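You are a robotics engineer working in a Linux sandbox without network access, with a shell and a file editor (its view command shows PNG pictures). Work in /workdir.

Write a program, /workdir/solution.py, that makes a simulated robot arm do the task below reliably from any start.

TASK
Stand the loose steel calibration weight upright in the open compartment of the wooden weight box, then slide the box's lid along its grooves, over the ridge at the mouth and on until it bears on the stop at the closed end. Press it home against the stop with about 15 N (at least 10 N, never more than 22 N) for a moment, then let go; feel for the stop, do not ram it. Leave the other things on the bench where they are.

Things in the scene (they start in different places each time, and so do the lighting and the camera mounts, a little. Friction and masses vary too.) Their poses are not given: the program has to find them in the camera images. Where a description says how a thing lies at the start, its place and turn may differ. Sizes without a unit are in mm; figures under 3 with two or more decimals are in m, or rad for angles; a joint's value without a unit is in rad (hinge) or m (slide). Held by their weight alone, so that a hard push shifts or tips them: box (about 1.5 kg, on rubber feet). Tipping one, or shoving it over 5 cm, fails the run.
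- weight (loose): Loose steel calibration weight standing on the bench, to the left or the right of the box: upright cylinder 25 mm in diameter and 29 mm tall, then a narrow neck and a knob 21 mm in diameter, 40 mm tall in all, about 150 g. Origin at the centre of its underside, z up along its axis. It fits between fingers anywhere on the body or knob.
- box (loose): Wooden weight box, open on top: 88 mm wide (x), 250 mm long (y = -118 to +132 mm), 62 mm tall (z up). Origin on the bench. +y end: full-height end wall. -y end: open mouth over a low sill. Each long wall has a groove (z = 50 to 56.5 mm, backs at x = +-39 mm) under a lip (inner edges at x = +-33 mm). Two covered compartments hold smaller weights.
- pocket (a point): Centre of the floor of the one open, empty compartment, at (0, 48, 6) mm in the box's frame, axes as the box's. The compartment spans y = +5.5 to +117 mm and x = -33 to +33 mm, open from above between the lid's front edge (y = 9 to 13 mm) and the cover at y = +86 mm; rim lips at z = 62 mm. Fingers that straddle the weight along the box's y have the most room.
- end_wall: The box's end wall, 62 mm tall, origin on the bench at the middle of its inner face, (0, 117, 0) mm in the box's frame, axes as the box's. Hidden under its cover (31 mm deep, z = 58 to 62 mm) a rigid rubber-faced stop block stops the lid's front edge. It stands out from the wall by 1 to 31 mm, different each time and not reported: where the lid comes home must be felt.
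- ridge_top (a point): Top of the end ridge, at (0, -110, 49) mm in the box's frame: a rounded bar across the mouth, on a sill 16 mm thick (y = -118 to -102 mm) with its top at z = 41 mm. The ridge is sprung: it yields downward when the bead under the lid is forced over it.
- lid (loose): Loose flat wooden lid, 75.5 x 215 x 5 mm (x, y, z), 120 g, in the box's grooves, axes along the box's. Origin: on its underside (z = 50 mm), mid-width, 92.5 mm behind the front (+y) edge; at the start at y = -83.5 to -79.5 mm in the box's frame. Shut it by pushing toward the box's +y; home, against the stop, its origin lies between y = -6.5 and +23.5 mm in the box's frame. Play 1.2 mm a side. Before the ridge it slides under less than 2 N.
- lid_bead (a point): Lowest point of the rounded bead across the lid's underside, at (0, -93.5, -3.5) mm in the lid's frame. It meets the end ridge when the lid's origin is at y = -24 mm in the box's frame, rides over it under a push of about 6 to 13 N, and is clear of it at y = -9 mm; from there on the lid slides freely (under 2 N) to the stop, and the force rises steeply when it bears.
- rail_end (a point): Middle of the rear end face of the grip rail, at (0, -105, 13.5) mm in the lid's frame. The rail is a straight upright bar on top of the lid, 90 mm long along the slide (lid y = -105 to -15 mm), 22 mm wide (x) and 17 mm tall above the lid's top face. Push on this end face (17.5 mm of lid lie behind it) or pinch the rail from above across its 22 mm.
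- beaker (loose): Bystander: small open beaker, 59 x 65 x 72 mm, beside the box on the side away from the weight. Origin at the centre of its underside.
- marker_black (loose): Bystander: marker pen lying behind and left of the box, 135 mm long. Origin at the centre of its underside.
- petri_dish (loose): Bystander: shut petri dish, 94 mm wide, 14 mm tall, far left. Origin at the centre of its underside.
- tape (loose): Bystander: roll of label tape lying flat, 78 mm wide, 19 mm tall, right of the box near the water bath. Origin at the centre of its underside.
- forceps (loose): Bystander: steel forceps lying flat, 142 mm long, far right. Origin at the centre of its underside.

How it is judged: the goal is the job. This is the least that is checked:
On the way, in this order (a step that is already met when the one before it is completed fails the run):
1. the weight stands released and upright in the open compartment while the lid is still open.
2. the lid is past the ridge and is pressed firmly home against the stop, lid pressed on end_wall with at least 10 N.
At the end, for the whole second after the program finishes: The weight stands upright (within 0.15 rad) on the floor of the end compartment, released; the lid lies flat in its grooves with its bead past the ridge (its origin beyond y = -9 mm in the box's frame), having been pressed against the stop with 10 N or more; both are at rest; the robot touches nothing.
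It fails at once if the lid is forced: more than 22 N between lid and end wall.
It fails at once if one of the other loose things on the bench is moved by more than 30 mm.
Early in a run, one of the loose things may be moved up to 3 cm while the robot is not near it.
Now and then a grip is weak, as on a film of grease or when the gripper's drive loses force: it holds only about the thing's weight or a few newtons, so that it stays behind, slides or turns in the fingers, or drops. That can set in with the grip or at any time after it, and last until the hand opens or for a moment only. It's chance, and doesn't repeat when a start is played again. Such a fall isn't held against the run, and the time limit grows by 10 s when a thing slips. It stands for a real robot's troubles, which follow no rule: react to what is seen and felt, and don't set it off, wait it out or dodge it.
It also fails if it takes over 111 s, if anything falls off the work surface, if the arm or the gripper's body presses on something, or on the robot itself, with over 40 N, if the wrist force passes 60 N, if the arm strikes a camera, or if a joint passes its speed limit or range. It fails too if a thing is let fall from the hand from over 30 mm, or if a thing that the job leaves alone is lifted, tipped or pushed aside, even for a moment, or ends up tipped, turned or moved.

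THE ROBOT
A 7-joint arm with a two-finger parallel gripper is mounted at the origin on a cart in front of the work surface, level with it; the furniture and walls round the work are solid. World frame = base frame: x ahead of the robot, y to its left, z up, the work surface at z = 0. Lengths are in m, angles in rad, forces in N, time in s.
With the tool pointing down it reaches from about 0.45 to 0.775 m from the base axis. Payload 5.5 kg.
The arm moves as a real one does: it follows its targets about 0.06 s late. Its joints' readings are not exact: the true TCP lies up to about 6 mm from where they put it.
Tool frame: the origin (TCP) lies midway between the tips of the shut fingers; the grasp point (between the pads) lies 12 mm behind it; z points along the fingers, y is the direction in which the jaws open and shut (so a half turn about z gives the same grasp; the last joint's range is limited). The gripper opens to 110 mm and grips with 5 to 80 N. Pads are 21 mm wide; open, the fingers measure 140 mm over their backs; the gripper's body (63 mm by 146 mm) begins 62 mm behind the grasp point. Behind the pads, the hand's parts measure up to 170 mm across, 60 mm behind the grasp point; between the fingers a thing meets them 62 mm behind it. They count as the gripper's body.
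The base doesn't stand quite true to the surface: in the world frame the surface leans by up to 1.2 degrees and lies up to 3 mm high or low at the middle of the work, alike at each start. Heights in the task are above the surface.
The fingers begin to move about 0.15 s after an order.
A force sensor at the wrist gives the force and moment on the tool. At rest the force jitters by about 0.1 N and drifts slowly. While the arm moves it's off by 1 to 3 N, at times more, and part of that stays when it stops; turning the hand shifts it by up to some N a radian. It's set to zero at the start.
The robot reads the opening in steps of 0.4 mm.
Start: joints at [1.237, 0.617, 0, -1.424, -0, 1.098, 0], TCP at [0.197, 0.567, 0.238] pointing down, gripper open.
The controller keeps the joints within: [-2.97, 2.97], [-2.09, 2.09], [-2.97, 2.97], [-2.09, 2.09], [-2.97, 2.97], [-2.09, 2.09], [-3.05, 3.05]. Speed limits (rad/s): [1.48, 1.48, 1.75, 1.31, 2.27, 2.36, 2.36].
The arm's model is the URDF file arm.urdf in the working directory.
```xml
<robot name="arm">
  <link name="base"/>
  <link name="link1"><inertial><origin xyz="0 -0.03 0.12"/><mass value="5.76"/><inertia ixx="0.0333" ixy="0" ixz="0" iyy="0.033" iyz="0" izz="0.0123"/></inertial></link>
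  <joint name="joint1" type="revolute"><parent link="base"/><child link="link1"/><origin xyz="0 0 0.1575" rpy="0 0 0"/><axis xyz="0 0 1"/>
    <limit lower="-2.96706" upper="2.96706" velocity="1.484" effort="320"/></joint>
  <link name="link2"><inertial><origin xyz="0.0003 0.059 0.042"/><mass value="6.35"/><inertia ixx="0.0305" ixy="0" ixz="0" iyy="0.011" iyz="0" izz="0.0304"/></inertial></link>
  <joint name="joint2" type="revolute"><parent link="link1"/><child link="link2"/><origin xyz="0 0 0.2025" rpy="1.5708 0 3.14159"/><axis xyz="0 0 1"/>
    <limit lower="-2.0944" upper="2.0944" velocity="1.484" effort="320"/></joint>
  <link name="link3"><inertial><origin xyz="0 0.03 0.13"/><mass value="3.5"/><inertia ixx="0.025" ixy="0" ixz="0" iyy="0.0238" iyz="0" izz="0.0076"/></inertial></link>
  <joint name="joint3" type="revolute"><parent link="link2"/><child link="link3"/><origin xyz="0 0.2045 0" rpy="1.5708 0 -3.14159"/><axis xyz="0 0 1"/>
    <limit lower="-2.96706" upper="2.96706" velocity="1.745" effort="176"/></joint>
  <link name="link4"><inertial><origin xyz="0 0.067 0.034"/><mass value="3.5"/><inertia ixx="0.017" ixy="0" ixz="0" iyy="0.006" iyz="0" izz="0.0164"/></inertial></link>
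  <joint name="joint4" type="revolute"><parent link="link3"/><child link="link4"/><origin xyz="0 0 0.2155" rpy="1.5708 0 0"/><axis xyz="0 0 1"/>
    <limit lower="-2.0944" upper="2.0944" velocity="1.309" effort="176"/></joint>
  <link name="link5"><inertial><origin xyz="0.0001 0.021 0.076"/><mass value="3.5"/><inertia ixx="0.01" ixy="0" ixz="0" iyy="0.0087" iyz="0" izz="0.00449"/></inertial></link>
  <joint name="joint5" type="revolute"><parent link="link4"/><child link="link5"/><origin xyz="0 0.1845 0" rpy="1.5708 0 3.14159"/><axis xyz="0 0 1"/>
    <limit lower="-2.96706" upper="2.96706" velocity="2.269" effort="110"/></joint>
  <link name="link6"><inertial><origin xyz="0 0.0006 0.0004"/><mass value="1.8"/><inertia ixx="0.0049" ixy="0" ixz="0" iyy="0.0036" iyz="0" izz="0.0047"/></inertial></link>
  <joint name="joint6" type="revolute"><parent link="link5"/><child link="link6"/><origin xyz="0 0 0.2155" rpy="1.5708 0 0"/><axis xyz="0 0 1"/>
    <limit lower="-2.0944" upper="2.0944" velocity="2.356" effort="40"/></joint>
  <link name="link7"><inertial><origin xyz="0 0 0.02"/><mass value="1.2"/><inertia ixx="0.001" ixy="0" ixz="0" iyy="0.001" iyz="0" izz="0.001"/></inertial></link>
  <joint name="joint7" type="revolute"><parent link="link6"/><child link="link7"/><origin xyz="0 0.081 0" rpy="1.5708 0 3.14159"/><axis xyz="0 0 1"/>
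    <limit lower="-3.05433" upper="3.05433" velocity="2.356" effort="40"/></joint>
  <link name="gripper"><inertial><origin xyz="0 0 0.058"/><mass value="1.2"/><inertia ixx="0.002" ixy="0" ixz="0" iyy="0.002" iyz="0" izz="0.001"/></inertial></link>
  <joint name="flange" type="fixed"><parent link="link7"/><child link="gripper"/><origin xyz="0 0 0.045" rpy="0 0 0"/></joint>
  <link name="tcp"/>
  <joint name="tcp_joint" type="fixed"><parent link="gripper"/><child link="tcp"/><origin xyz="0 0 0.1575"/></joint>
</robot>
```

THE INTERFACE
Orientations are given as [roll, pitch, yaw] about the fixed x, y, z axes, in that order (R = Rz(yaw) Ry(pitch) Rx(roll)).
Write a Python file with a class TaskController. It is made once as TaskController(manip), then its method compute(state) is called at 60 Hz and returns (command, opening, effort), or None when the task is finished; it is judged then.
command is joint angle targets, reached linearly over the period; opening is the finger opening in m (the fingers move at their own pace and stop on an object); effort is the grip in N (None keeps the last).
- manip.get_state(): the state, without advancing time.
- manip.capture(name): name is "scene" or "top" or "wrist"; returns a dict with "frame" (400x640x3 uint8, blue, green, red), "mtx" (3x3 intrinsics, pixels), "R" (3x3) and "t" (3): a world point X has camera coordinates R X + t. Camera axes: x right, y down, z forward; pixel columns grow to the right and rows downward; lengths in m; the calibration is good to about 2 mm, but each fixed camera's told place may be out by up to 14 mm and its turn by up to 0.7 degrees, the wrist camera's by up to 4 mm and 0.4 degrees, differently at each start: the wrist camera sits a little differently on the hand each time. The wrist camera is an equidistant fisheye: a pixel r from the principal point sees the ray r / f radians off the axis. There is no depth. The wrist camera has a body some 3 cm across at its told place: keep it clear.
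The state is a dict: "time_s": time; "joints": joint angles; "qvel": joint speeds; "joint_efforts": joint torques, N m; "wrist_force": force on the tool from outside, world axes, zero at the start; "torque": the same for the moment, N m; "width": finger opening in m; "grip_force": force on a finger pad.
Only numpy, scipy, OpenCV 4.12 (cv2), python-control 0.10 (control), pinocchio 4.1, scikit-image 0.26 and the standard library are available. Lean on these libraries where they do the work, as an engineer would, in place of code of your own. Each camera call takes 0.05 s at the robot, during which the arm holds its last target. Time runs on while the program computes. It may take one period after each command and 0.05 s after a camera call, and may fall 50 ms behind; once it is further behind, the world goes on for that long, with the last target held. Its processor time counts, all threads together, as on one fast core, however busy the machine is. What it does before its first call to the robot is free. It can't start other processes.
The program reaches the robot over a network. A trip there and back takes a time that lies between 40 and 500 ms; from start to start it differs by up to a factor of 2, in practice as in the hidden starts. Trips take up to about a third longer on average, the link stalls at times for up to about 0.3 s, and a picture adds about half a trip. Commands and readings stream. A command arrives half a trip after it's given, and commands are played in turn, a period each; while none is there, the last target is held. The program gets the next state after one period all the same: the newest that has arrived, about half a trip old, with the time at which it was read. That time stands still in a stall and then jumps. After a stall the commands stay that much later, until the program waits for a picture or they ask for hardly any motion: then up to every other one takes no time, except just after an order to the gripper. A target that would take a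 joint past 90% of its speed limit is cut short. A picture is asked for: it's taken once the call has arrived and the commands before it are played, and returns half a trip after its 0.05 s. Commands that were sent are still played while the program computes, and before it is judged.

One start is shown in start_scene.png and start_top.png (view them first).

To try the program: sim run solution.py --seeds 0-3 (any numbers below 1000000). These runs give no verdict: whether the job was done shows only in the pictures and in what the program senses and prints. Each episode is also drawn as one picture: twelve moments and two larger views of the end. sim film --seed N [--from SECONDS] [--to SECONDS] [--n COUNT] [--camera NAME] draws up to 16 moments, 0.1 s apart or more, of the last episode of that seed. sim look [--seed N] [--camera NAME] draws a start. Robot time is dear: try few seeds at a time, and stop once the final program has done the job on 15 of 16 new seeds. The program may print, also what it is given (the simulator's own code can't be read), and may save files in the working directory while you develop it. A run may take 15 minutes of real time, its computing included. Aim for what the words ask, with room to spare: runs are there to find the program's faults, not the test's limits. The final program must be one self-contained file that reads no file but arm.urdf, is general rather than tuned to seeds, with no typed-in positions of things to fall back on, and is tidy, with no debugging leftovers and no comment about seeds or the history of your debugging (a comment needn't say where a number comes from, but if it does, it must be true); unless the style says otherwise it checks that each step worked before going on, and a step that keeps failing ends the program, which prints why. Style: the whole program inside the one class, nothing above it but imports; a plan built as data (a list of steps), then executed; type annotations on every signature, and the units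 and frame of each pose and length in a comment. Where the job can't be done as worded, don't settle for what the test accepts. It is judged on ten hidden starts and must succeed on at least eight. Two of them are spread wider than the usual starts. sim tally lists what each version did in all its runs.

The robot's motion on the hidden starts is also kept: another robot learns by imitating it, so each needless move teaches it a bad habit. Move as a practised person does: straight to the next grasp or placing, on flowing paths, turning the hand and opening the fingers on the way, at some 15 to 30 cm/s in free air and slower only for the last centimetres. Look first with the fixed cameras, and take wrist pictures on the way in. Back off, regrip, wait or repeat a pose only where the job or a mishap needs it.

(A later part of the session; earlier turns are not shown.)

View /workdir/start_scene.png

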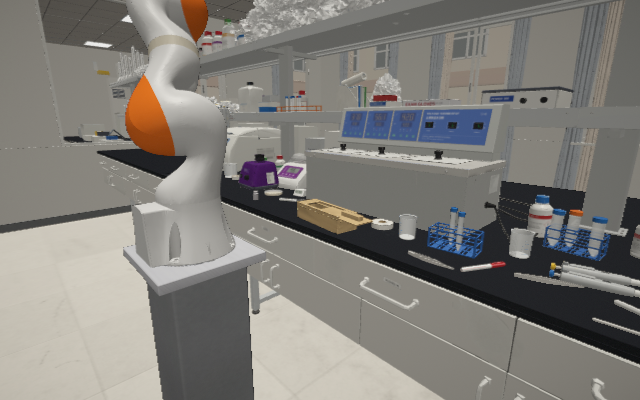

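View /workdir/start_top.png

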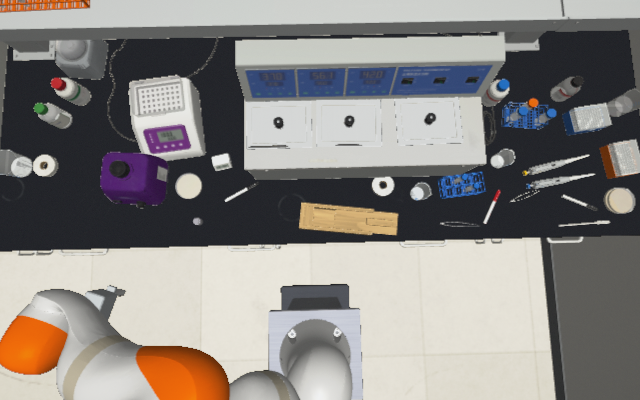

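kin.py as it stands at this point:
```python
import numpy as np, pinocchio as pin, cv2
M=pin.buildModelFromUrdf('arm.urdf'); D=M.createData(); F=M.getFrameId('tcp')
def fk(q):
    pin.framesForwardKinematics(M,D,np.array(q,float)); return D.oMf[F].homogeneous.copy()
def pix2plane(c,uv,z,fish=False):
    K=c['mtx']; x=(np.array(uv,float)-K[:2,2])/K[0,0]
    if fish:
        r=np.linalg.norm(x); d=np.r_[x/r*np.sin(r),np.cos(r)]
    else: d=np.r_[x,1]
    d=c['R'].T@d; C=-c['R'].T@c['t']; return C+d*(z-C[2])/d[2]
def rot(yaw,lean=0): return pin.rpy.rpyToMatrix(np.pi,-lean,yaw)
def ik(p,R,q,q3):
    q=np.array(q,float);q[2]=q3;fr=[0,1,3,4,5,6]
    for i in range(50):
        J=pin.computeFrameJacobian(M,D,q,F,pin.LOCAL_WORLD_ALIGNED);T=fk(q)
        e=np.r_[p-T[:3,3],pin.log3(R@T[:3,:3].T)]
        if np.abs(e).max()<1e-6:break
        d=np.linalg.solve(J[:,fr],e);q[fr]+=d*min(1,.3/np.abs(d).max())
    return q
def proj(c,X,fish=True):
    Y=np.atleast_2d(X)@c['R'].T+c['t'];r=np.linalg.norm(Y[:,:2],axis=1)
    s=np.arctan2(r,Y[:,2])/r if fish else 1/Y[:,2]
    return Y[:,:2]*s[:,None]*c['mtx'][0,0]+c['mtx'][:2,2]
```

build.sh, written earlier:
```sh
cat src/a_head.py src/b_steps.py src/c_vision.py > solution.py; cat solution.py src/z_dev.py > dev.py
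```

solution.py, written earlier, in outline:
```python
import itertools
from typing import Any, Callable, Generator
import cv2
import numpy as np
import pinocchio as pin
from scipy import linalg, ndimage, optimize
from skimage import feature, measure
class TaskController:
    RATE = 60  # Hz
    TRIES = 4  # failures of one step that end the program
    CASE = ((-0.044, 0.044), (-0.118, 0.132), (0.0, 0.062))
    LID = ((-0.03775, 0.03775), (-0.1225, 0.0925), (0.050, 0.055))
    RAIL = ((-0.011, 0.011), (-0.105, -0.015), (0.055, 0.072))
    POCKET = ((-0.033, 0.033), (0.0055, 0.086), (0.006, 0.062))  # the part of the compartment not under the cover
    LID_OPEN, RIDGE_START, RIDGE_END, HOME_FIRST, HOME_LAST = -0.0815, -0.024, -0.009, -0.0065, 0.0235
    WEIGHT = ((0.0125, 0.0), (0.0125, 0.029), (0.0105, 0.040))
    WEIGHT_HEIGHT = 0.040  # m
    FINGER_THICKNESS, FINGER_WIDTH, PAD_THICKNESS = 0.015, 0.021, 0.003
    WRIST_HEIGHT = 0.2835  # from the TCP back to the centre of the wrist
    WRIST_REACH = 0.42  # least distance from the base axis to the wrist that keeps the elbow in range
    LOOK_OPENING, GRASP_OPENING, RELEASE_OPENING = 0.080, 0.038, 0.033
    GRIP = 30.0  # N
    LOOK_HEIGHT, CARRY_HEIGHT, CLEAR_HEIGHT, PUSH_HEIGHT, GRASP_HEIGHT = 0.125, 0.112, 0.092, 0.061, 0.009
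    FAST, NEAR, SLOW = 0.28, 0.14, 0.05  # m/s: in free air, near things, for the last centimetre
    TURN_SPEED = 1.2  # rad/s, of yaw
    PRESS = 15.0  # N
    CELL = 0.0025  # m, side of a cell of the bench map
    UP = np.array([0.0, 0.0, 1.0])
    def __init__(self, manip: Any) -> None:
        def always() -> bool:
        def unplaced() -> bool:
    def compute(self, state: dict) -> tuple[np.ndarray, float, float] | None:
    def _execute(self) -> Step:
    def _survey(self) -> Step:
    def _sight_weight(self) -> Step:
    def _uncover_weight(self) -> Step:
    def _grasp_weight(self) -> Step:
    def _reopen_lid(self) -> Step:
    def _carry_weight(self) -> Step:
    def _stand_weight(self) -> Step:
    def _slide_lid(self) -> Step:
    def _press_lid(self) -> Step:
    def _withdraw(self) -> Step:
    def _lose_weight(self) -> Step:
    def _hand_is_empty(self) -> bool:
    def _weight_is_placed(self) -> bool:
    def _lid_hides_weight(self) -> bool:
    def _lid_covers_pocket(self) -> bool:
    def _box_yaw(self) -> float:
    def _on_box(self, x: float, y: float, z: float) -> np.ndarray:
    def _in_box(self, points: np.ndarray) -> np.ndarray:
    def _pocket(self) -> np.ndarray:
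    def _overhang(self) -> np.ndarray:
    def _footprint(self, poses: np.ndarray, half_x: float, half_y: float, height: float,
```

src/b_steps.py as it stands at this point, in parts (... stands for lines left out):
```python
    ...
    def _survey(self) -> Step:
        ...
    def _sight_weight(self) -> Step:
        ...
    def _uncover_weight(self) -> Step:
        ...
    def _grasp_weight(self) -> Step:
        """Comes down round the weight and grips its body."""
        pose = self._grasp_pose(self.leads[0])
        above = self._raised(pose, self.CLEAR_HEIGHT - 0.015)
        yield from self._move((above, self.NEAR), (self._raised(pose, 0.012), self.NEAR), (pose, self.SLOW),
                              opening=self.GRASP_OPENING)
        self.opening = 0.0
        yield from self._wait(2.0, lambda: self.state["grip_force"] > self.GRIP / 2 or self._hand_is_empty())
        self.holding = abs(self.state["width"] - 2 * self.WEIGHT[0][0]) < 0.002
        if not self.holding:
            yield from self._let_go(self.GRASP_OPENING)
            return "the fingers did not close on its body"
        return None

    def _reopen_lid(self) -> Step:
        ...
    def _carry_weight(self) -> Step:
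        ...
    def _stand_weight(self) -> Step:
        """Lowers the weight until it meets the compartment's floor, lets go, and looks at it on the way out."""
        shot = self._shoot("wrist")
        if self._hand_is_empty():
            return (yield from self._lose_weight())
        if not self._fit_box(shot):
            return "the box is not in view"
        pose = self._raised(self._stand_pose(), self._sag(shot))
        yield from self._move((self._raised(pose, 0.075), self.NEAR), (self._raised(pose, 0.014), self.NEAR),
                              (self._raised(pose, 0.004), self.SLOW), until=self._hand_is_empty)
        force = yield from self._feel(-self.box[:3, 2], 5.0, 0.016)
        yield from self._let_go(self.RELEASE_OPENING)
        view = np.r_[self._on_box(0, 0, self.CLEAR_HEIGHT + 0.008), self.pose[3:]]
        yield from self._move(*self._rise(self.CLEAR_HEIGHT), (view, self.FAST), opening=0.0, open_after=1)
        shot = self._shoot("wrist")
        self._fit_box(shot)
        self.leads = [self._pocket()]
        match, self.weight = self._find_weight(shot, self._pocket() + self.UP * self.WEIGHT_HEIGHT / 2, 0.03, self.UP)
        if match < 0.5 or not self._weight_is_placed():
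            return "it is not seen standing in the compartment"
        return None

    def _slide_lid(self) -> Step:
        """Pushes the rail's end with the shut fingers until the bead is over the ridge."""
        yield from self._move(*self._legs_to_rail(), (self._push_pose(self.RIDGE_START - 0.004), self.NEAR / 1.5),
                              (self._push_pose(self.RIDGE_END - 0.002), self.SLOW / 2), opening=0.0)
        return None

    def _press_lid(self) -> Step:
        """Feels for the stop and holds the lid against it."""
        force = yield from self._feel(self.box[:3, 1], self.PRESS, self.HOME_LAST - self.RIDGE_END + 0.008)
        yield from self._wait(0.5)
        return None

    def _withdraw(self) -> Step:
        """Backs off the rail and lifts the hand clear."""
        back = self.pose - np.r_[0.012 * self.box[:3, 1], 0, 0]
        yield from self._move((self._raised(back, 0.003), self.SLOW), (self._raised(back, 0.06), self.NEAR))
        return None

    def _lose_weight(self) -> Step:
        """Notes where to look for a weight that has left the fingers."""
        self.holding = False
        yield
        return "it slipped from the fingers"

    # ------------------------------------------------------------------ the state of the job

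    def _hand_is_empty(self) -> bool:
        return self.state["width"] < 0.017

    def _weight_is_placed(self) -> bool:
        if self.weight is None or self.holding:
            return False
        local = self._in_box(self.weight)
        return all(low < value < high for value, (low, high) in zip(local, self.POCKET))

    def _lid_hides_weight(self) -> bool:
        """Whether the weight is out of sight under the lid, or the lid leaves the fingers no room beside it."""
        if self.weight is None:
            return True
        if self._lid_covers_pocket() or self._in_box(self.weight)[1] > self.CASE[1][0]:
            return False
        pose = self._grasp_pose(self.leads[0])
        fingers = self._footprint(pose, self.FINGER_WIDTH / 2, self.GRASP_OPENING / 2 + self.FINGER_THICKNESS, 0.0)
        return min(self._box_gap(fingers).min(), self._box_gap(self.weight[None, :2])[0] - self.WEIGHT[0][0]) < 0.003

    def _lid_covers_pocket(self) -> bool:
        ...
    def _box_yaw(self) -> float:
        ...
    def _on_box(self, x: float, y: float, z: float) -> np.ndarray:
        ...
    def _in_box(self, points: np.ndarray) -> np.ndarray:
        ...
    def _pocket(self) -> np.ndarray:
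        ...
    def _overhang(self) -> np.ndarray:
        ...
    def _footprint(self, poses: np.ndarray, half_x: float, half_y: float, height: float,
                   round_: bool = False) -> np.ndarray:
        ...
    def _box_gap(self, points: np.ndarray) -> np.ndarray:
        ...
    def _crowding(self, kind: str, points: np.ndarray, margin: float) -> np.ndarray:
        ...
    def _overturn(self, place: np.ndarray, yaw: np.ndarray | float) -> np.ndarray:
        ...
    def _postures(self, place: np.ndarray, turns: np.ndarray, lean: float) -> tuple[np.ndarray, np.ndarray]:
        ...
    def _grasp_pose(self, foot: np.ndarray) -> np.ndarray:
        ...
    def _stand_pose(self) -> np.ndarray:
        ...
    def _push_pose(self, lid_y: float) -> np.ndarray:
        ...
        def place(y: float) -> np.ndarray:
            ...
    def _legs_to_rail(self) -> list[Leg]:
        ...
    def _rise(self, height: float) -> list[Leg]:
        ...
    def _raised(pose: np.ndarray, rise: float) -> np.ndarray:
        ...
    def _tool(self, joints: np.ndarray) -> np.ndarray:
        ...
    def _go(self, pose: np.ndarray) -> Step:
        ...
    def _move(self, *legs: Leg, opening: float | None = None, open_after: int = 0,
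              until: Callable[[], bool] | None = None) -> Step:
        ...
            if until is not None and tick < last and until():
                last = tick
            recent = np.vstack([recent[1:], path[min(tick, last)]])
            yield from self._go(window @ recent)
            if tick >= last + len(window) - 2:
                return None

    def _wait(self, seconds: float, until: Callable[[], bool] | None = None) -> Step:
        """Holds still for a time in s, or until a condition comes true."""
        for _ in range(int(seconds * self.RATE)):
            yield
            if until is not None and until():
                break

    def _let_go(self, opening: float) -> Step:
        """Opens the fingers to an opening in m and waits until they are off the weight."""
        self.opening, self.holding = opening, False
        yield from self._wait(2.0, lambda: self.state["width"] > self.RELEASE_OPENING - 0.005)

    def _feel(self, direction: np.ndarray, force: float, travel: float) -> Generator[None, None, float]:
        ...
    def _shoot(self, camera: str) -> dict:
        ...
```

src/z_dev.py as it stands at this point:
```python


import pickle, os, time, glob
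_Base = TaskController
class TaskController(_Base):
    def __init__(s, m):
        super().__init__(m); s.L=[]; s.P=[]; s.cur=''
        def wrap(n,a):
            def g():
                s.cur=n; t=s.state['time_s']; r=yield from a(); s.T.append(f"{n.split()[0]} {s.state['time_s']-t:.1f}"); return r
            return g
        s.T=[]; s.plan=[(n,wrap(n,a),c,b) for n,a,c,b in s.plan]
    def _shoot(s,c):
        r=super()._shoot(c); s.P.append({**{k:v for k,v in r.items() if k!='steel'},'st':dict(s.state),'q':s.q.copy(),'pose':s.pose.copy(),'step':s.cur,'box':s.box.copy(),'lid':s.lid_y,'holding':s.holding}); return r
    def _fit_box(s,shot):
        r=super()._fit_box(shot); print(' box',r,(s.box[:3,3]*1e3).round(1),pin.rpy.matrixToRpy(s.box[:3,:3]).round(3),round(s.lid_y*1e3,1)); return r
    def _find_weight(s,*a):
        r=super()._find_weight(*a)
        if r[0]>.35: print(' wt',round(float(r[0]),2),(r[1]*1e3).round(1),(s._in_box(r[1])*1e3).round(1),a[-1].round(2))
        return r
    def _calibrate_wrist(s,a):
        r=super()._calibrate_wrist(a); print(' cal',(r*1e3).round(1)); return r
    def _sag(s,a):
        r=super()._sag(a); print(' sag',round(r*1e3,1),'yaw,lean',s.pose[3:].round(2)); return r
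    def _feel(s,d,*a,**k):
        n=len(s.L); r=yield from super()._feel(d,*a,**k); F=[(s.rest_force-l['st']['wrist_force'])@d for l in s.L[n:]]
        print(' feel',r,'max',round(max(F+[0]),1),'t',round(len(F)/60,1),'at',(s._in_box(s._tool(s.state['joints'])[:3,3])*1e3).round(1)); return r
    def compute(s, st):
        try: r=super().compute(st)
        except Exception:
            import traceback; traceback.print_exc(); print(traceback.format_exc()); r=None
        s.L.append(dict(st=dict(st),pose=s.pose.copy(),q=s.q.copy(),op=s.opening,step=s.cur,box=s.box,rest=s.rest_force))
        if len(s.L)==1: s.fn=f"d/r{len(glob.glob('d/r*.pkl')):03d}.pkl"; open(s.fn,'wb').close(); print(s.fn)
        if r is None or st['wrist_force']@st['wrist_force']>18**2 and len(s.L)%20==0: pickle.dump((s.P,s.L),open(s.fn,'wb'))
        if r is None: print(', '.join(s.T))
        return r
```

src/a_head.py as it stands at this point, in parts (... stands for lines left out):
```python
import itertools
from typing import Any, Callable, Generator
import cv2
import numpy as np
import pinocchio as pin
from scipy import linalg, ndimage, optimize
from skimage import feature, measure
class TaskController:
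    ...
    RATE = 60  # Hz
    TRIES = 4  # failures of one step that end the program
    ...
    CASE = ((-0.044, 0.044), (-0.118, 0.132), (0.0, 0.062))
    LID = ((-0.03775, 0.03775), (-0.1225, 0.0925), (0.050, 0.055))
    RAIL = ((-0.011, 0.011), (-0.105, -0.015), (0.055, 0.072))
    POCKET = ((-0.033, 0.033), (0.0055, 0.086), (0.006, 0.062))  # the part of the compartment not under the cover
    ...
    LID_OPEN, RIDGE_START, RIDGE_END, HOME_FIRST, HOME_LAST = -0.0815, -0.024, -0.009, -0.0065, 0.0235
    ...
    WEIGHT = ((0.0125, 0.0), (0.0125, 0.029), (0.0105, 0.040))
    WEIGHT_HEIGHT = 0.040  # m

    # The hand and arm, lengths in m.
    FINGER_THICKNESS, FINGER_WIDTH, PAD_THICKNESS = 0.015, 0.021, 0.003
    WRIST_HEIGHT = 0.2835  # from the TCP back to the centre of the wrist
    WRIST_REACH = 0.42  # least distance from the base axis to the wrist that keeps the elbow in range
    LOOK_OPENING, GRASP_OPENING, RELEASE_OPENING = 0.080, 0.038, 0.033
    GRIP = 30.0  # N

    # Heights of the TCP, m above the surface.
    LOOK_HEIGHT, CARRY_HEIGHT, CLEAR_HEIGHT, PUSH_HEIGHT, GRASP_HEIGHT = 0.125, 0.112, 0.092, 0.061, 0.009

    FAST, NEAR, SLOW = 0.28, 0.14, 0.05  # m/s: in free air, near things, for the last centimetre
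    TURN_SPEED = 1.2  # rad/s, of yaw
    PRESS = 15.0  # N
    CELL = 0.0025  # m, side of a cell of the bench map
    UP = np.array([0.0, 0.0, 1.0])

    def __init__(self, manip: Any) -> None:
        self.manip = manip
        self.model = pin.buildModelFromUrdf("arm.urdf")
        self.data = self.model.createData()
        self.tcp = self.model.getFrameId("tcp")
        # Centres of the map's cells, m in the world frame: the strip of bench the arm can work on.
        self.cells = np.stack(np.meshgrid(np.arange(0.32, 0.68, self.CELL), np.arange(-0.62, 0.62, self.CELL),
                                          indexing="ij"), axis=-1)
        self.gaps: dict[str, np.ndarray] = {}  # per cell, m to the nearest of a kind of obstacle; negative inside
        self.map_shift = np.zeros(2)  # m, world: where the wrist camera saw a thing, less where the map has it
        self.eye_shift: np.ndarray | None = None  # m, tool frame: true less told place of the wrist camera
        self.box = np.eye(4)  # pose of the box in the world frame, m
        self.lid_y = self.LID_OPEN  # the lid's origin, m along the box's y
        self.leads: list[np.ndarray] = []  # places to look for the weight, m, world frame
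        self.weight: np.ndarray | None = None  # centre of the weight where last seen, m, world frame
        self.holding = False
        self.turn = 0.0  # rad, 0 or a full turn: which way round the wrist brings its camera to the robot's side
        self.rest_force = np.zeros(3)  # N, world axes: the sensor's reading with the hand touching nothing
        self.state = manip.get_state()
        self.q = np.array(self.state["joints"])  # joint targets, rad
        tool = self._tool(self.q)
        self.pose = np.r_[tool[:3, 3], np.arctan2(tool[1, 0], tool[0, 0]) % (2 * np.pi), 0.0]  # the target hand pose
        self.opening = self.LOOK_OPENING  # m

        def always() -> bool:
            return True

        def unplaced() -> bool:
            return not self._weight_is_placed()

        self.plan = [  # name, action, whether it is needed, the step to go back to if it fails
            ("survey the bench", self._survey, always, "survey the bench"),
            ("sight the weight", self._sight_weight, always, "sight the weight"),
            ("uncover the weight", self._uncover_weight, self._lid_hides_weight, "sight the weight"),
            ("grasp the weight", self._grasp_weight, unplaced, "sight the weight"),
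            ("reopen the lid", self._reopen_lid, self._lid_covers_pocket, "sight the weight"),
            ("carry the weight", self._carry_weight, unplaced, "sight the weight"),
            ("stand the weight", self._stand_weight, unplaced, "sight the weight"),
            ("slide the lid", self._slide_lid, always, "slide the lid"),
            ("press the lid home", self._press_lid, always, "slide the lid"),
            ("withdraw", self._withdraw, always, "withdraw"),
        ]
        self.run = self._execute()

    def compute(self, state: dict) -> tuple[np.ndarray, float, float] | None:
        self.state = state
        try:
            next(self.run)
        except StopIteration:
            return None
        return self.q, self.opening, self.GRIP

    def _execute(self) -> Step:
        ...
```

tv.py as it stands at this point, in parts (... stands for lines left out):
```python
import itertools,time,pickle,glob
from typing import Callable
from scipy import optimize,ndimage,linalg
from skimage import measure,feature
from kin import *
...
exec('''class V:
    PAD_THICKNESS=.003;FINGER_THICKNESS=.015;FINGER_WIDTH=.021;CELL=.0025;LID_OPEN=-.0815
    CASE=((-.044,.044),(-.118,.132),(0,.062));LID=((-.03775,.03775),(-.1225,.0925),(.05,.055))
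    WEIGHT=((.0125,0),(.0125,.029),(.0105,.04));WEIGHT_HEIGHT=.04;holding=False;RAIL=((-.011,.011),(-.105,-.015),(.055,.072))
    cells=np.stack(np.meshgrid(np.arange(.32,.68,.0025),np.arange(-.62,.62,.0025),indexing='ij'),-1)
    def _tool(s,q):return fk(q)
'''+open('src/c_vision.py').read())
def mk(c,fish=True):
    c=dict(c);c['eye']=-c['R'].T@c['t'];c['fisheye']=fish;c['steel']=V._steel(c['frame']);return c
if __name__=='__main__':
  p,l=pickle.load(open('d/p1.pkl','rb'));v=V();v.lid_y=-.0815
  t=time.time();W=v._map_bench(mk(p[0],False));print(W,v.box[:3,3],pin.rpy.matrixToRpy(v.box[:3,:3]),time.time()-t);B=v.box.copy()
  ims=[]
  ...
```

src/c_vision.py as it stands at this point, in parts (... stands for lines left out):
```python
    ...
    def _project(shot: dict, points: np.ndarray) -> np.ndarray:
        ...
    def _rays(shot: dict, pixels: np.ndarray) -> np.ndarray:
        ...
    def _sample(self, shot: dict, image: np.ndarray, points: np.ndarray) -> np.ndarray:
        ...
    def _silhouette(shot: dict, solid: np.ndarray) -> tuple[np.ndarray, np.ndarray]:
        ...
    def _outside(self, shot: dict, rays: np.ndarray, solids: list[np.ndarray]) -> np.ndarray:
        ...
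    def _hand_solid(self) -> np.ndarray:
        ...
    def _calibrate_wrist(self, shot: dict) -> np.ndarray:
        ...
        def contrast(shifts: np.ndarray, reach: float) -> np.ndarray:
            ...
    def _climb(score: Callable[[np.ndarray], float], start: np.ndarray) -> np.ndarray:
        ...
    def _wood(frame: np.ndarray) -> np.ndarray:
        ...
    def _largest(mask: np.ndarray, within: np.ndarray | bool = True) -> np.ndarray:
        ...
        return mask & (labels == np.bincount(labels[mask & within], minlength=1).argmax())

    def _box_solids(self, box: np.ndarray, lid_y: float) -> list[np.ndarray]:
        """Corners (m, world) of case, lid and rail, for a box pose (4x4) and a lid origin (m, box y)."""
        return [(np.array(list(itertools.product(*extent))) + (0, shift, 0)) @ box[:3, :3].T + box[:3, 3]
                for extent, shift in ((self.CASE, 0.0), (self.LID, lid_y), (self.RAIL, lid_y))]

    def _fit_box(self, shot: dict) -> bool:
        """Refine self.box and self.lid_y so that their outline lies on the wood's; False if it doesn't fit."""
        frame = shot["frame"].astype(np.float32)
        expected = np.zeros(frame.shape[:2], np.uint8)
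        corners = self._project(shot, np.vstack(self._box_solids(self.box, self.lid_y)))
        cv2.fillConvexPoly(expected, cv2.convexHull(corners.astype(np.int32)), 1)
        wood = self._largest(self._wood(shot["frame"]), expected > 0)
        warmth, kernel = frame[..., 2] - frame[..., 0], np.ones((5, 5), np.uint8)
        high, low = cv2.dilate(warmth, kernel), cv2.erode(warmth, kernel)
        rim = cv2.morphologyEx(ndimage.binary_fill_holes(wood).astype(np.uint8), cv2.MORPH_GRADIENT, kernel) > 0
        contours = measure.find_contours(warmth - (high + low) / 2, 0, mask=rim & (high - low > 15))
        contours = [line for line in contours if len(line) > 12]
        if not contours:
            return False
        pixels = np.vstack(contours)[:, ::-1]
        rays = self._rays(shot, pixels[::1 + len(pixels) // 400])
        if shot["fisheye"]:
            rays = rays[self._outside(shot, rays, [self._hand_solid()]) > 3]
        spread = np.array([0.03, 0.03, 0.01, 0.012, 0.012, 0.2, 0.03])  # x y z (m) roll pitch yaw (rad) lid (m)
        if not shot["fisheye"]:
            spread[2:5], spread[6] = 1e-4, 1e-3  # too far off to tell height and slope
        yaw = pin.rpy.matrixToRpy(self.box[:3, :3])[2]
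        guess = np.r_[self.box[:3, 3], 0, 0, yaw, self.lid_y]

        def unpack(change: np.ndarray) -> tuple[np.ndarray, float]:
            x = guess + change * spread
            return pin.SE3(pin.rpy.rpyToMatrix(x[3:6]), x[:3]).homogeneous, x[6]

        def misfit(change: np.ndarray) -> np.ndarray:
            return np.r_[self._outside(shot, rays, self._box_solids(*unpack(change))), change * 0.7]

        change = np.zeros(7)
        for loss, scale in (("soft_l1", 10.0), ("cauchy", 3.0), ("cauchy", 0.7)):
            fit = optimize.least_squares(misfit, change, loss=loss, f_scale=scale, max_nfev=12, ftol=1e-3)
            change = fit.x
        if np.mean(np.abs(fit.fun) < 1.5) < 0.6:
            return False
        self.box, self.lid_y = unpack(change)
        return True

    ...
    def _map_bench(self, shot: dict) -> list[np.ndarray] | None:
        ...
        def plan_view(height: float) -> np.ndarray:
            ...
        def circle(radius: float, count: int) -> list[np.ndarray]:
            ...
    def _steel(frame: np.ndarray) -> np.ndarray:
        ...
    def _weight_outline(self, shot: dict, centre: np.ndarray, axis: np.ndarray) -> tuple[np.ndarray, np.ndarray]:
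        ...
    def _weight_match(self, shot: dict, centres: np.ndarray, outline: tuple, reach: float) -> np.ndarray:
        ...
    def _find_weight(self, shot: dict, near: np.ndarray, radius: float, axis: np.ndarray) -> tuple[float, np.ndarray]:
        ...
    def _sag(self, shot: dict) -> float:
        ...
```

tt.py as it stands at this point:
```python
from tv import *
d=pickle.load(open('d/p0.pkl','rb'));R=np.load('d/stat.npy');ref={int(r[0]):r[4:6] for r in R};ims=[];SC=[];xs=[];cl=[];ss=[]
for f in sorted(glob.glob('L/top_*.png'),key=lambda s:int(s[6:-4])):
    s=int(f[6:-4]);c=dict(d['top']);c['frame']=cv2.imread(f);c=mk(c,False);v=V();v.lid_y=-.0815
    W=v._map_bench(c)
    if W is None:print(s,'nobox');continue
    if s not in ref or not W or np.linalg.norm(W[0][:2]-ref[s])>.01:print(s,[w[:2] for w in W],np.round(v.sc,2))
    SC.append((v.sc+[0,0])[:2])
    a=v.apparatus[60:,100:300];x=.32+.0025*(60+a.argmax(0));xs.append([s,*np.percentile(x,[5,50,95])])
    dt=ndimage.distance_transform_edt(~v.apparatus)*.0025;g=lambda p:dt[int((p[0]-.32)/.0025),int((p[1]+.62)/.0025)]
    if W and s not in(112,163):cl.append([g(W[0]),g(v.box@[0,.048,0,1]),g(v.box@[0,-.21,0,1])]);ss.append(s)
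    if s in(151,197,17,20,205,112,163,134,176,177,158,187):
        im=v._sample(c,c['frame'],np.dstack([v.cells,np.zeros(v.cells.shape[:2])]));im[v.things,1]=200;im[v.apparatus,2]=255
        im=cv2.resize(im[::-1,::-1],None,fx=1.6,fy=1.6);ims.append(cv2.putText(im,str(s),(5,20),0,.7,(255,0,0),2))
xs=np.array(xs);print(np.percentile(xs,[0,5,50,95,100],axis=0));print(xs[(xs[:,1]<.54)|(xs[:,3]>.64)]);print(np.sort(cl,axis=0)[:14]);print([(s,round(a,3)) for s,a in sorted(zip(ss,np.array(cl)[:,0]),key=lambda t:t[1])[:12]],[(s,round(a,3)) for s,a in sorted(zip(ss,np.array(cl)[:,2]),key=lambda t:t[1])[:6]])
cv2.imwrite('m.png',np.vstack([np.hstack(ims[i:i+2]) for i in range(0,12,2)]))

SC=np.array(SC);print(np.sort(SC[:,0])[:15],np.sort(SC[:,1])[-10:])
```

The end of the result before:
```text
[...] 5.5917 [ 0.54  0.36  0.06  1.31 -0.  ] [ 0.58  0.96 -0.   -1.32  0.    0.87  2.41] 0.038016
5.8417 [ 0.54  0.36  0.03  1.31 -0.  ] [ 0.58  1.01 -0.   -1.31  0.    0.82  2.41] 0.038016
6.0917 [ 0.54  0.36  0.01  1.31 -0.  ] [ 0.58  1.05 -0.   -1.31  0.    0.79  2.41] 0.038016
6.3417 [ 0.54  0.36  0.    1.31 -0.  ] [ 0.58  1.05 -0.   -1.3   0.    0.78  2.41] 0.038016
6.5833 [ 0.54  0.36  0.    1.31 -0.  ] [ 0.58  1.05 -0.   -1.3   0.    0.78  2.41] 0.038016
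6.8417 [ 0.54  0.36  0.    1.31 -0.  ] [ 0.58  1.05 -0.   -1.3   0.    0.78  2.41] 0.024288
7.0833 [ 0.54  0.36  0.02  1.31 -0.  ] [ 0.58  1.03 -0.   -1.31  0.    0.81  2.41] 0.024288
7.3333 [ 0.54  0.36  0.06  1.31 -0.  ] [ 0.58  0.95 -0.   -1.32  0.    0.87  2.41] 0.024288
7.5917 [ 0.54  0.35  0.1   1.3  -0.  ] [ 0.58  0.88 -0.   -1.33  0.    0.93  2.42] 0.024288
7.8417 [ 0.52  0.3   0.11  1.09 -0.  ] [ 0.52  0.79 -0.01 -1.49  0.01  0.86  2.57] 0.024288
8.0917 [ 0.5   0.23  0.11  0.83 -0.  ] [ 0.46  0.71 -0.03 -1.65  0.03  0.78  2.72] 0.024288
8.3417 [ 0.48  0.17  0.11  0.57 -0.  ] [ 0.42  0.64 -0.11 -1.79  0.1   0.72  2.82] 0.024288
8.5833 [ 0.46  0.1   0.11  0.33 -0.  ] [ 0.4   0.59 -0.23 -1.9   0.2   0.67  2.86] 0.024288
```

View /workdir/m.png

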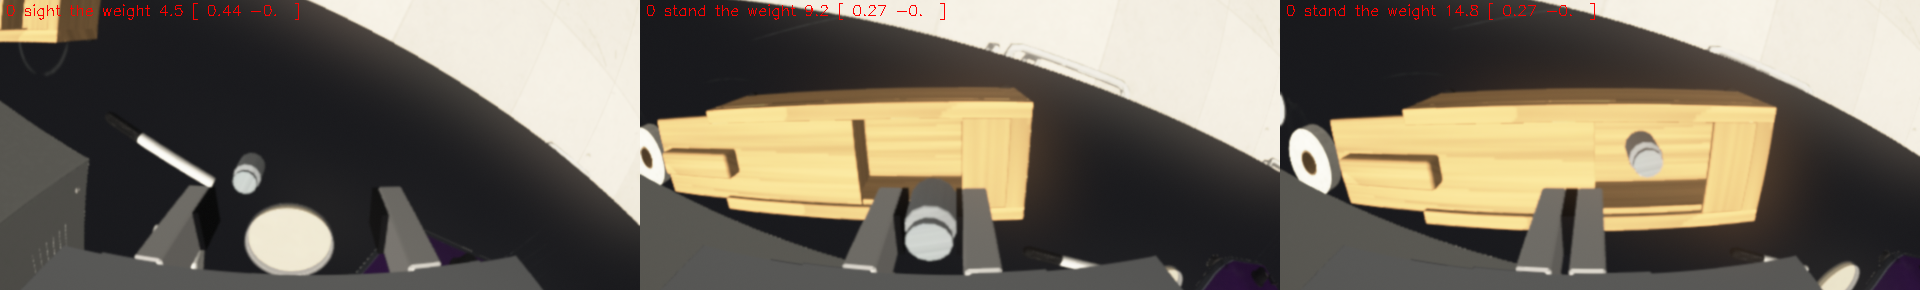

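```bash
cd /workdir; python - <<'E'
s=open('src/b_steps.py').read()
def rep(start,end,new):
    global s
    a=s.index(start);b=s.index(end,a);s=s[:a]+new+s[b:]
rep('        pose = self._raised(self._stand_pose(), self._sag(shot))','        view = np.r_','''        pose = self._raised(self._stand_pose(), self._sag(shot))
        fault = yield from self._set_down(pose, (self._raised(pose, 0.075), self.NEAR))
        if fault:
            return fault
''')
rep('    def _slide_lid','    def _withdraw','''    def _slide_lid(self) -> Step:
        """Pushes the rail's end with the shut fingers until the bead is over the ridge."""
        legs = self._legs_to_rail()
        if self.lid_y < self.RIDGE_START - 0.008:
            legs.append((self._push_pose(self.RIDGE_START - 0.004), self.NEAR / 1.5))
        if self.lid_y < self.RIDGE_END - 0.004:
            legs.append((self._push_pose(self.RIDGE_END - 0.001), self.SLOW / 2))
        yield from self._move(*legs, opening=0.0, until=lambda: self._force(self.box[:3, 1]) > 20)
        if self._force(self.box[:3, 1]) > 20:
            return (yield from self._recheck_lid("it jams"))
        return None

    def _press_lid(self) -> Step:
        """Feels for the stop and holds the lid against it.

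        Readings come late, so until the stop is felt the target may lead the last reading only by as much as
        the arm's give turns into a safe force. From the first touch on, the force is trimmed slowly.
        """
        along = self.box[:3, 1]
        origin = self._push_pose(0.0)[:3]  # m, world: the TCP when the lid's origin is at y = 0 in the box's frame
        touching, held, clock = 0.0, 0.0, self.state["time_s"]  # s
        for _ in range(25 * self.RATE):
            lid_y = (self._tool(self.state["joints"])[:3, 3] - origin) @ along
            force = self._force(along)
            fresh, clock = self.state["time_s"] > clock, self.state["time_s"]
            touching = touching + 1 / self.RATE if force > 4 and lid_y > self.RIDGE_END - 0.002 else 0.0
            held = held + fresh / self.RATE if touching and abs(force - self.PRESS) < 2 else 0.0
            if held > 0.5:
                return None
            if lid_y > self.HOME_LAST + 0.008:
                return (yield from self._recheck_lid("no stop is felt"))
            if not touching:
                speed = np.clip((self.PRESS_LEAD - ((self.pose[:3] - origin) @ along - lid_y)) / 0.05, 0, 0.008)
            elif fresh and (touching > 0.4 or force > self.PRESS):
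                speed = (self.PRESS - force) / self.PRESS_STIFFNESS / 0.7
            else:
                speed = 0.0
            yield from self._go(self.pose + np.r_[along * speed / self.RATE, 0, 0])
        return (yield from self._recheck_lid("the force does not settle"))

''')
rep('    def _lose_weight','    # ----','''    def _recheck_lid(self, fault: str) -> Step:
        """After a failed push, backs off and measures box and lid afresh; passes the fault on."""
        self.lid_y = min(self._in_box(self.pose[:3])[1] + self.FINGER_THICKNESS - self.RAIL[1][0], self.HOME_LAST)
        yield from self._withdraw()
        self._fit_box(self._shoot("wrist"), lid_spread=0.05)
        return fault

    def _set_down(self, pose: np.ndarray, *approach: Leg) -> Step:
        """Lowers the held weight to the hand pose at which it should land, makes sure it has, and lets go.

        The grip is eased first, so that the pads give way if the weight lands early.
        """
        def landed() -> bool:
            return self._force(-self.UP) > 3.5

        self.grip = self.LIGHT_GRIP
        yield from self._move(*approach, (self._raised(pose, 0.014), self.NEAR),
                              (self._raised(pose, 0.003), self.SLOW), (self._raised(pose, -0.001), self.SLOW / 3))
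        for _ in range(6):
            yield from self._wait(1.0, lambda: landed() or self._has_arrived())
            if landed() or self._hand_is_empty():
                break
            yield from self._move((self._raised(self.pose, -0.002), self.SLOW), until=landed)
        yield from self._let_go(self.RELEASE_OPENING)
        return None

    def _lose_weight(self) -> Step:
        """Notes where to look for a weight that has left the fingers."""
        self.holding = False
        self.leads = [self.held_at * (1, 1, 0) + self.UP * (self.held_at - self._in_box(self.held_at))[2]]
        yield
        return "it slipped from the fingers"

''')
s=s.replace("        self.opening = 0.0\n        yield from self._wait(2.0, lambda: self.state[\"grip_force\"] > self.GRIP / 2","        self.opening, self.grip = 0.0, self.GRIP\n        yield from self._wait(2.0, lambda: self.state[\"grip_force\"] > self.GRIP / 2")
s=s.replace('''        self.opening, self.holding = opening, False
''','''        self.opening, self.grip, self.holding = opening, self.GRIP, False
''')
rep('    def _go(','    def _wait(','''    def _solve(self, pose: np.ndarray, near: np.ndarray) -> np.ndarray:
        """Joint angles (rad) for a hand pose, starting from nearby ones."""
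        q, free = near.copy(), [0, 1, 3, 4, 5, 6]
        q[2] = -self._overturn(pose[:3], pose[3]) / 0.85  # swinging the elbow out keeps the last joint in range
        rotation = pin.rpy.rpyToMatrix(np.pi, -pose[4], pose[3])
        for _ in range(10):
            tool = self._tool(q)
            error = np.r_[pose[:3] - tool[:3, 3], pin.log3(rotation @ tool[:3, :3].T)]
            if np.abs(error).max() < 1e-6:
                break
            jacobian = pin.computeFrameJacobian(self.model, self.data, q, self.tcp, pin.LOCAL_WORLD_ALIGNED)[:, free]
            q[free] += np.linalg.solve(jacobian.T @ jacobian + 1e-5 * np.eye(6), jacobian.T @ error)
        return np.clip(q, self.model.lowerPositionLimit + 0.01, self.model.upperPositionLimit - 0.01)

    def _go(self, pose: np.ndarray) -> Step:
        """Makes a nearby hand pose the target for one period."""
        self.pose, self.q = pose, self._solve(pose, self.q)
        yield

    def _path(self, legs: tuple[Leg, ...]) -> tuple[np.ndarray, list[int]]:
        """Hand poses along the legs, one per period, and the period at which each leg starts.

        The path bends round the part of the room too near the base, and slows where a joint would be too fast.
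        """
        poses, times, starts, q = [self.pose], [0.0], [], self.q
        for end, speed in legs:
            starts.append(int(times[-1] * self.RATE))
            pieces = int(np.max(np.abs(end - poses[-1]) / (0.02, 0.02, 0.02, 0.15, 0.1))) + 1
            for pose in np.linspace(poses[-1], end, pieces + 1)[1:]:
                wrist = self._footprint(pose, 0.0, 0.0, self.WRIST_HEIGHT)[0]
                pose[:2] += wrist * max(self.WRIST_REACH / np.linalg.norm(wrist) - 1, 0)
                before, q = q, self._solve(pose, q)
                times.append(times[-1] + max(np.linalg.norm((pose - poses[-1])[:3]) / speed,
                                             abs(pose[4] - poses[-1][4]) / self.LEAN_SPEED,
                                             np.max(np.abs(q - before) / self.model.velocityLimit) / self.JOINT_SHARE))
                poses.append(pose)
        ticks = np.arange(int(times[-1] * self.RATE) + 2) / self.RATE
        return np.stack([np.interp(ticks, times, column) for column in np.transpose(poses)], axis=1), starts

    def _move(self, *legs: Leg, opening: float | None = None, open_after: int = 0,
              until: Callable[[], bool] | None = None) -> Step:
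        """Runs through the legs in one flowing move, setting the opening (m) once open_after of them are done.

        A moving average rounds the corners and eases start and end. The hand brakes early if until() comes true.
        """
        path, starts = self._path(legs)
        window = np.hanning(25) / np.hanning(25).sum()
        recent = np.tile(self.pose, (len(window), 1))
        last = len(path) - 1
        for tick in itertools.count():
            if opening is not None and tick == starts[open_after]:
                self.opening = opening
            if until is not None and tick < last and until():
                last = tick
            recent = np.vstack([recent[1:], path[min(tick, last)]])
            yield from self._go(window @ recent)
            if tick >= last + len(window) - 2:
                return None

''')
rep('    def _feel(','    def _shoot(','''    def _has_arrived(self) -> bool:
        """Whether the latest reading shows the arm at its target."""
        return bool(np.linalg.norm(self._tool(self.state["joints"])[:3, 3] - self.pose[:3]) < 0.0002)

    def _force(self, direction: np.ndarray) -> float:
        """How hard (N) the hand pushes along a direction in world axes."""
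        return float((self.rest_force - self.state["wrist_force"]) @ direction)

''')
open('src/b_steps.py','w').write(s)
s=open('src/a_head.py').read()
s=s.replace("    GRIP = 30.0  # N","    GRIP, LIGHT_GRIP = 25.0, 6.0  # N")
s=s.replace("    TURN_SPEED = 1.2  # rad/s, of yaw\n    PRESS = 15.0  # N\n","""    LEAN_SPEED = 0.9  # rad/s
    JOINT_SHARE = 0.72  # of the joints' speed limits
    PRESS = 15.0  # N
    PRESS_STIFFNESS = 11e3  # N/m, of arm, lid and stop together
    PRESS_LEAD = 0.0014  # m
""")
s=s.replace("        self.opening = self.LOOK_OPENING  # m\n","        self.opening, self.grip = self.LOOK_OPENING, self.GRIP  # m, N\n")
s=s.replace("        return self.q, self.opening, self.GRIP","        return self.q, self.opening, self.grip")
s=s.replace("        self.holding = False\n","        self.holding = False\n        self.held_at = np.zeros(3)  # m, world frame: the TCP when the weight was last felt in the fingers\n")
s=s.replace("        self.state = state\n","        self.state = state\n        if self.holding and not self._hand_is_empty():\n            self.held_at = self._tool(state[\"joints\"])[:3, 3]\n")
open('src/a_head.py','w').write(s)
s=open('src/c_vision.py').read()
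s=s.replace("def _fit_box(self, shot: dict) -> bool:","def _fit_box(self, shot: dict, lid_spread: float = 0.004) -> bool:").replace("0.2, 0.03])","0.2, lid_spread])")
open('src/c_vision.py','w').write(s)
s=open('src/z_dev.py').read()
s=s.replace("def _fit_box(s,shot):\n        r=super()._fit_box(shot)","def _fit_box(s,shot,**k):\n        r=super()._fit_box(shot,**k)")
a=s.index("    def _feel");b=s.index("    def compute")
s=s[:a]+'''    def _rep(s,n,d,nm):
        F=np.array([(s.rest_force-l['st']['wrist_force'])@d for l in s.L[n:]]); p=s._in_box(s._tool(s.state['joints'])[:3,3])
        print(' ',nm,'max',F.max().round(1),'end',F[-1].round(1),'t>10',round((F>10).sum()/60,2),'at',(p*1e3).round(1),'lag',((s._in_box(s.pose[:3])-p)*1e3).round(2))
    def _set_down(s,*a):
        n=len(s.L); r=yield from super()._set_down(*a); s._rep(n,-s.UP,'down'); return r
    def _slide_lid(s):
        n=len(s.L); r=yield from super()._slide_lid(); return r
    def _press_lid(s):
        n=len(s.L); r=yield from super()._press_lid(); print('  ridge',round(max((s.rest_force-l['st']['wrist_force'])@s.box[:3,1] for l in s.L[n-50:n+15]),1),end=''); s._rep(n+15,s.box[:3,1],'press'); return r
'''+s[b:]
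open('src/z_dev.py','w').write(s)
E
sh build.sh
cat > kt.py <<'E'
# offline kinematic dry run over the start pictures: joint ranges, speeds, reach errors, postures
import sys,glob,pickle,importlib,time
from kin import *
import solution
np.set_printoptions(precision=2,suppress=True,linewidth=170)
d=pickle.load(open('d/p0.pkl','rb'))
class Mp:
    def get_state(s):return dict(d['st'])
    def capture(s,n):return s.c
rows=[]
for f in sorted(glob.glob('L/top_*.png'),key=lambda s:int(s[6:-4])):
    seed=int(f[6:-4]);m=Mp();m.c=dict(d['top']);m.c['frame']=cv2.imread(f);m.c['t']=m.c['t']-m.c['R']@[float(sys.argv[1]),0,0]
    c=solution.TaskController(m);Q=[c.q];E=[0];T=[]
    def run(g):
        n=len(Q)
        for _ in g:Q.append(c.q);E.append(np.linalg.norm(fk(c.q)[:3,3]-c.pose[:3]))
        T.append((len(Q)-n)/60)
    run(c._survey());w=c.leads[0];c.weight=w+[0,0,.02];hid=c._lid_hides_weight()
    if hid:c.lid_y=-.027
    t=time.time();g=c._grasp_pose(w);t=time.time()-t;p=g+[-.015,0,.116,0,0];run(c._move((p,c.FAST)));run(c._move((g,c.NEAR)));c.lid_y=c.LID_OPEN
    fing=c._footprint(g,.0105,.034,0);gap=lambda k,P:1e3*solution.ndimage.map_coordinates(c.gaps[k],((P-c.cells[0,0])/c.CELL).T,order=1,mode='nearest').min()
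    G=[gap('things',fing),c._box_gap(fing).min()*1e3,gap('apparatus',c._footprint(g,.032,.073,.074)),gap('apparatus',c._footprint(g,.065,.065,.215,True))]
    st=c._stand_pose();run(c._move(*c._rise(.112),(c._raised(st,.1),c.FAST)));run(c._move((st,c.NEAR)));run(c._move(*c._legs_to_rail(),(c._push_pose(.025),.09)));pp=c._push_pose(-.095)
    G.append(gap('apparatus',c._footprint(pp,.032,.073,.074)))
    Q=np.array(Q);v=(np.abs(np.diff(Q,axis=0))*60/M.velocityLimit).max()
    r=[seed,c.turn>0,hid,g[3]-c.turn-c._box_yaw(),g[4],st[4]-g[4],pp[4],v,max(E)*1e3,np.abs(Q[:,2]).max(),np.abs(Q[:,3]).max(),Q[:,5].min(),np.abs(Q[:,6]).max(),T[1],T[3],*G];rows.append(r)
    if hid or abs(r[5])>.01 or v>.85 or r[8]>.1 or min(G)<4 or r[11]<.2:print(np.array(r))
print('seed turn hid yaw lean dlean pushlean v err q3 q4 q6min q7 Tlook Tcarry things box body wrist pushbody',t);print(np.percentile(np.array(rows,float),[0,10,50,90,100],axis=0))
E
python kt.py 0.022
```

```text
[  3.     0.     0.    -0.17   0.15  -0.06  -0.     0.73   0.     0.42   2.06   0.38   2.85   3.83   2.33   7.4   96.93  15.07  13.11 115.67]
[  4.     1.     0.     0.    -0.    -0.    -0.     0.72   0.     0.57   1.97   0.48   2.85   1.68   2.32   3.51 251.81  27.67  35.68 112.18]
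[ 10.     0.     0.    -0.26   0.24  -0.    -0.     0.72   0.     0.72   2.04   0.46   2.87   3.95   2.45  12.39 140.72  -6.23  27.14 103.04]
[ 12.     1.     0.    -0.26  -0.    -0.    -0.     0.74   0.     0.75   2.06   0.48   3.     4.32   3.13   2.74 315.64  72.63  49.37 135.06]
[ 17.     0.     1.     0.87  -0.    -0.    -0.     0.76   0.     0.37   2.05   0.52   2.89   3.62   1.95  31.46 -31.4   90.06  99.47 111.45]
[30.    0.    0.   -0.17  0.06 -0.   -0.    0.66  0.    0.37  2.04  0.52  2.88  3.67  2.02 52.59  3.67 26.83 10.82 35.56]
[111.     0.     0.    -0.79   0.18  -0.12  -0.     0.58   0.     0.36   2.05   0.32   2.88   4.18   2.25   5.6   75.45   9.7   18.25  70.51]
[112.     0.     1.     0.87  -0.    -0.    -0.     0.75   0.     0.71   2.06   0.44   2.94   3.47   2.1   22.57 -31.4  100.17 102.05 123.48]
[117.     1.     0.     0.7    0.09  -0.    -0.     0.75   0.     0.85   2.04   0.32   2.91   2.18   2.5    3.53 307.66  11.75  24.66 130.93]
[121.     0.     0.     1.57  -0.    -0.    -0.     0.78   0.     0.37   2.05   0.46   2.88   3.53   2.32  48.16  -3.86  65.94  75.04 105.31]
[126.     0.     0.     0.     0.09  -0.     0.06   0.72   0.     0.55   2.04   0.54   2.91   4.25   3.35   3.26 377.99  15.76  13.84  20.5 ]
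[134.     0.     0.    -1.13   0.12  -0.09  -0.     0.72   0.     0.61   2.06   0.38   2.98   4.28   2.65   7.76 193.52  25.13  11.56  66.39]
[142.     0.     0.     0.    -0.    -0.     0.09   0.7    0.     0.26   2.05   0.47   2.87   4.28   2.78   3.32 230.82  61.48  45.05  17.13]
[143.     0.     0.    -0.61   0.24  -0.09  -0.     0.72   0.     0.4    2.05   0.33   2.81   4.08   2.6    3.32 168.25   2.64  22.84  82.32]
[163.     0.     1.    -0.87  -0.    -0.    -0.     0.69   0.     0.48   2.05   0.42   2.94   3.83   1.82  66.66 -31.4   24.42  30.7   39.12]
[187.     0.     0.     0.26  -0.    -0.    -0.     0.73   0.     0.9    2.05   0.53   2.98   4.18   3.08   3.95 276.04  73.75  56.34 125.12]
[190.     0.     0.     0.17  -0.    -0.     0.03   0.67   0.     0.22   2.05   0.51   2.86   3.83   2.02   7.37  -0.08  25.43  33.36  36.72]
[196.     0.     0.    -0.26   0.24  -0.09   0.06   0.77   0.     0.87   2.05   0.3    3.04   2.62   1.67  31.01  90.2   -1.4   27.68  17.81]
seed turn hid yaw lean dlean pushlean v err q3 q4 q6min q7 Tlook Tcarry things box body wrist pushbody 0.013636589050292969
[[  0.     0.     0.    -1.13  -0.    -0.12  -0.06   0.58   0.     0.08   1.74   0.3    2.79   1.53   1.37   2.74 -31.4   -6.23  10.49  11.24]
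 [ 15.6    0.     0.    -0.65  -0.    -0.    -0.     0.7    0.     0.37   1.86   0.41   2.85   1.78   1.63   6.13  34.31  15.17  13.16  23.26]
 [141.     1.     0.     0.    -0.    -0.    -0.     0.72   0.     0.66   2.04   0.51   2.93   2.63   2.25   8.45 148.6   57.67  49.03  80.69]
 [203.4    1.     0.     0.44   0.12  -0.     0.06   0.77   0.     0.87   2.05   0.59   3.01   4.24   2.98  50.9  308.56 113.23 112.51 126.3 ]
 [219.     1.     1.     1.57   0.24  -0.     0.09   0.79   0.     1.06   2.07   0.64   3.04   4.43   3.4   71.21 377.99 155.82 167.47 140.77]]
```

```bash
cd /workdir; sed -i 's/spread\[2:5\], spread\[6\] = 1e-4, 1e-3  # too far off to tell height and slope/spread[[2, 3, 4, 6]] = 1e-5  # too far off to tell height, slope or the lid'"'"'s place/' src/c_vision.py; sh build.sh; sim run dev.py --seeds 2-5
```

```text
seed 2: ran (26.8 s, 0.31 s of it while the program computed)
  peaks (forces smoothed over 0.04 s; joint_speed as a share of its limit): {'wrist_N': 15.64, 'joint_speed': 0.73}
  printed:
     box True [495.  -54.6   0. ] [-0.    -0.    -0.252] -81.5
    d/r004.pkl
     cal [-3.3  1.1 -0.6]
     box True [482.  -52.5   1.5] [-0.008 -0.016 -0.253] -87.3
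     wt 0.84 [ 500.5 -318.7   20.4] [  84.7 -253.3   15.4] [0. 0. 1.]
     box True [478.1 -61.2  -0.8] [-0.015  0.003 -0.252] -79.6
     sag 0.0 yaw,lean [-0.25 -0.  ]
      down max 19.6 end 1.2 t>10 0.35 at [ 0.1 49.4 12.1] lag [-0.09 -0.07 -0.13]
     box True [478.2 -61.   -1.3] [-0.013  0.004 -0.251] -79.8
     wt 0.81 [494.8 -11.2  14.1] [ 3.6 52.1 16.1] [0. 0. 1.]
      ridge 11.5  press max 15.7 end 15.6 t>10 0.6 at [   0.3 -103.2   61.1] lag [-0.25  1.02 -0.07]
    survey 0.2, sight 4.3, grasp 2.0, carry 2.1, stand 4.3, slide 3.0, press 8.2, withdraw 1.1
seed 3: ran (21.22 s, 0.32 s of it while the program computed)
  peaks (forces smoothed over 0.04 s; joint_speed as a share of its limit): {'wrist_N': 15.19, 'joint_speed': 0.72}
  printed:
     box True [444.4 -12.    0. ] [-0.    0.    0.05] -81.5
    d/r001.pkl
     cal [-0.1  0.9  0.7]
     wt 0.83 [ 578.5 -328.    20.8] [ 118.1 -322.3   20.8] [0. 0. 1.]
     box True [439.7  -5.2  -0.7] [-0.02   0.007  0.046] -80.9
     sag -1.5 yaw,lean [0.05 0.06]
      down max 19.0 end 0.9 t>10 0.5 at [ 0.1 48.7 12.6] lag [-0.11 -0.02 -0.12]
     box True [439.7  -4.7  -1.4] [-0.019  0.008  0.046] -81.0
     wt 0.7 [445.4  47.    8.6] [ 8.1 51.2 11.1] [0. 0. 1.]
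      ridge 11.8  press max 15.2 end 14.7 t>10 0.55 at [   0.2 -116.6   61.1] lag [-0.22  0.96 -0.11]
    survey 0.2, sight 4.3, grasp 1.9, carry 2.4, stand 3.5, slide 3.1, press 3.3, withdraw 1.1
seed 4: ran (19.54 s, 0.33 s of it while the program computed)
  peaks (forces smoothed over 0.04 s; joint_speed as a share of its limit): {'wrist_N': 15.55, 'joint_speed': 0.72}
  printed:
     box True [488.7   5.1  -0. ] [ 0.    -0.    -0.265] -81.5
    d/r003.pkl
     cal [ 0.2  0.7 -3.8]
     wt 0.78 [526.5 422.3   6.7] [-72.8 412.6   6.7] [0. 0. 1.]
     box True [494.9  -5.2  -1.9] [-0.02   0.002 -0.252] -81.3
     sag -1.5 yaw,lean [ 6.02 -0.  ]
      down max 17.7 end 1.0 t>10 0.32 at [ 0.1 48.6 10.6] lag [-0.11 -0.04 -0.14]
     box True [494.6  -4.8  -2.3] [-0.02   0.002 -0.252] -81.3
     wt 0.79 [509.4  43.6  12.9] [ 2.3 50.2 16.3] [0. 0. 1.]
      ridge 12.1  press max 15.8 end 15.3 t>10 0.57 at [-1.00e-01 -1.21e+02  6.10e+01] lag [ 0.1   1.02 -0.01]
    survey 0.2, sight 2.1, grasp 2.2, carry 2.4, stand 4.3, slide 3.1, press 2.7, withdraw 1.1
seed 5: ran (22.65 s, 0.33 s of it while the program computed)
  peaks (forces smoothed over 0.04 s; joint_speed as a share of its limit): {'wrist_N': 16.48, 'joint_speed': 0.73}
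  printed:
     box True [459.2 132.2  -0. ] [-0.    -0.    -0.139] -81.5
    d/r002.pkl
     cal [ 2.3  1.4 -2.1]
     wt 0.79 [507.6 410.3  10.1] [  9.3 282.2  10.1] [0. 0. 1.]
     box True [455.3 129.6  -4.2] [-0.02   0.004 -0.135] -81.0
     sag 0.0 yaw,lean [ 6.14 -0.  ]
      down max 19.0 end 0.8 t>10 0.4 at [ 0.1 48.7 14.2] lag [-0.15 -0.12 -0.17]
     box True [455.2 129.9  -4.6] [-0.022  0.008 -0.137] -80.7
     wt 0.73 [465.8 180.   11.7] [ 3.6 50.7 17.4] [0. 0. 1.]
      ridge 12.9  press max 16.6 end 15.5 t>10 0.55 at [ -0.  -97.3  61. ] lag [ 0.01  0.87 -0.01]
    survey 0.2, sight 2.1, grasp 1.9, carry 1.9, stand 3.4, slide 3.2, press 7.5, withdraw 1.1
seed 2 drawn, picture: /workdir/pics/film_7_2.png
seed 3 drawn, picture: /workdir/pics/film_7_3.png
seed 4 drawn, picture: /workdir/pics/film_7_4.png
seed 5 drawn, picture: /workdir/pics/film_7_5.png
4 run
```

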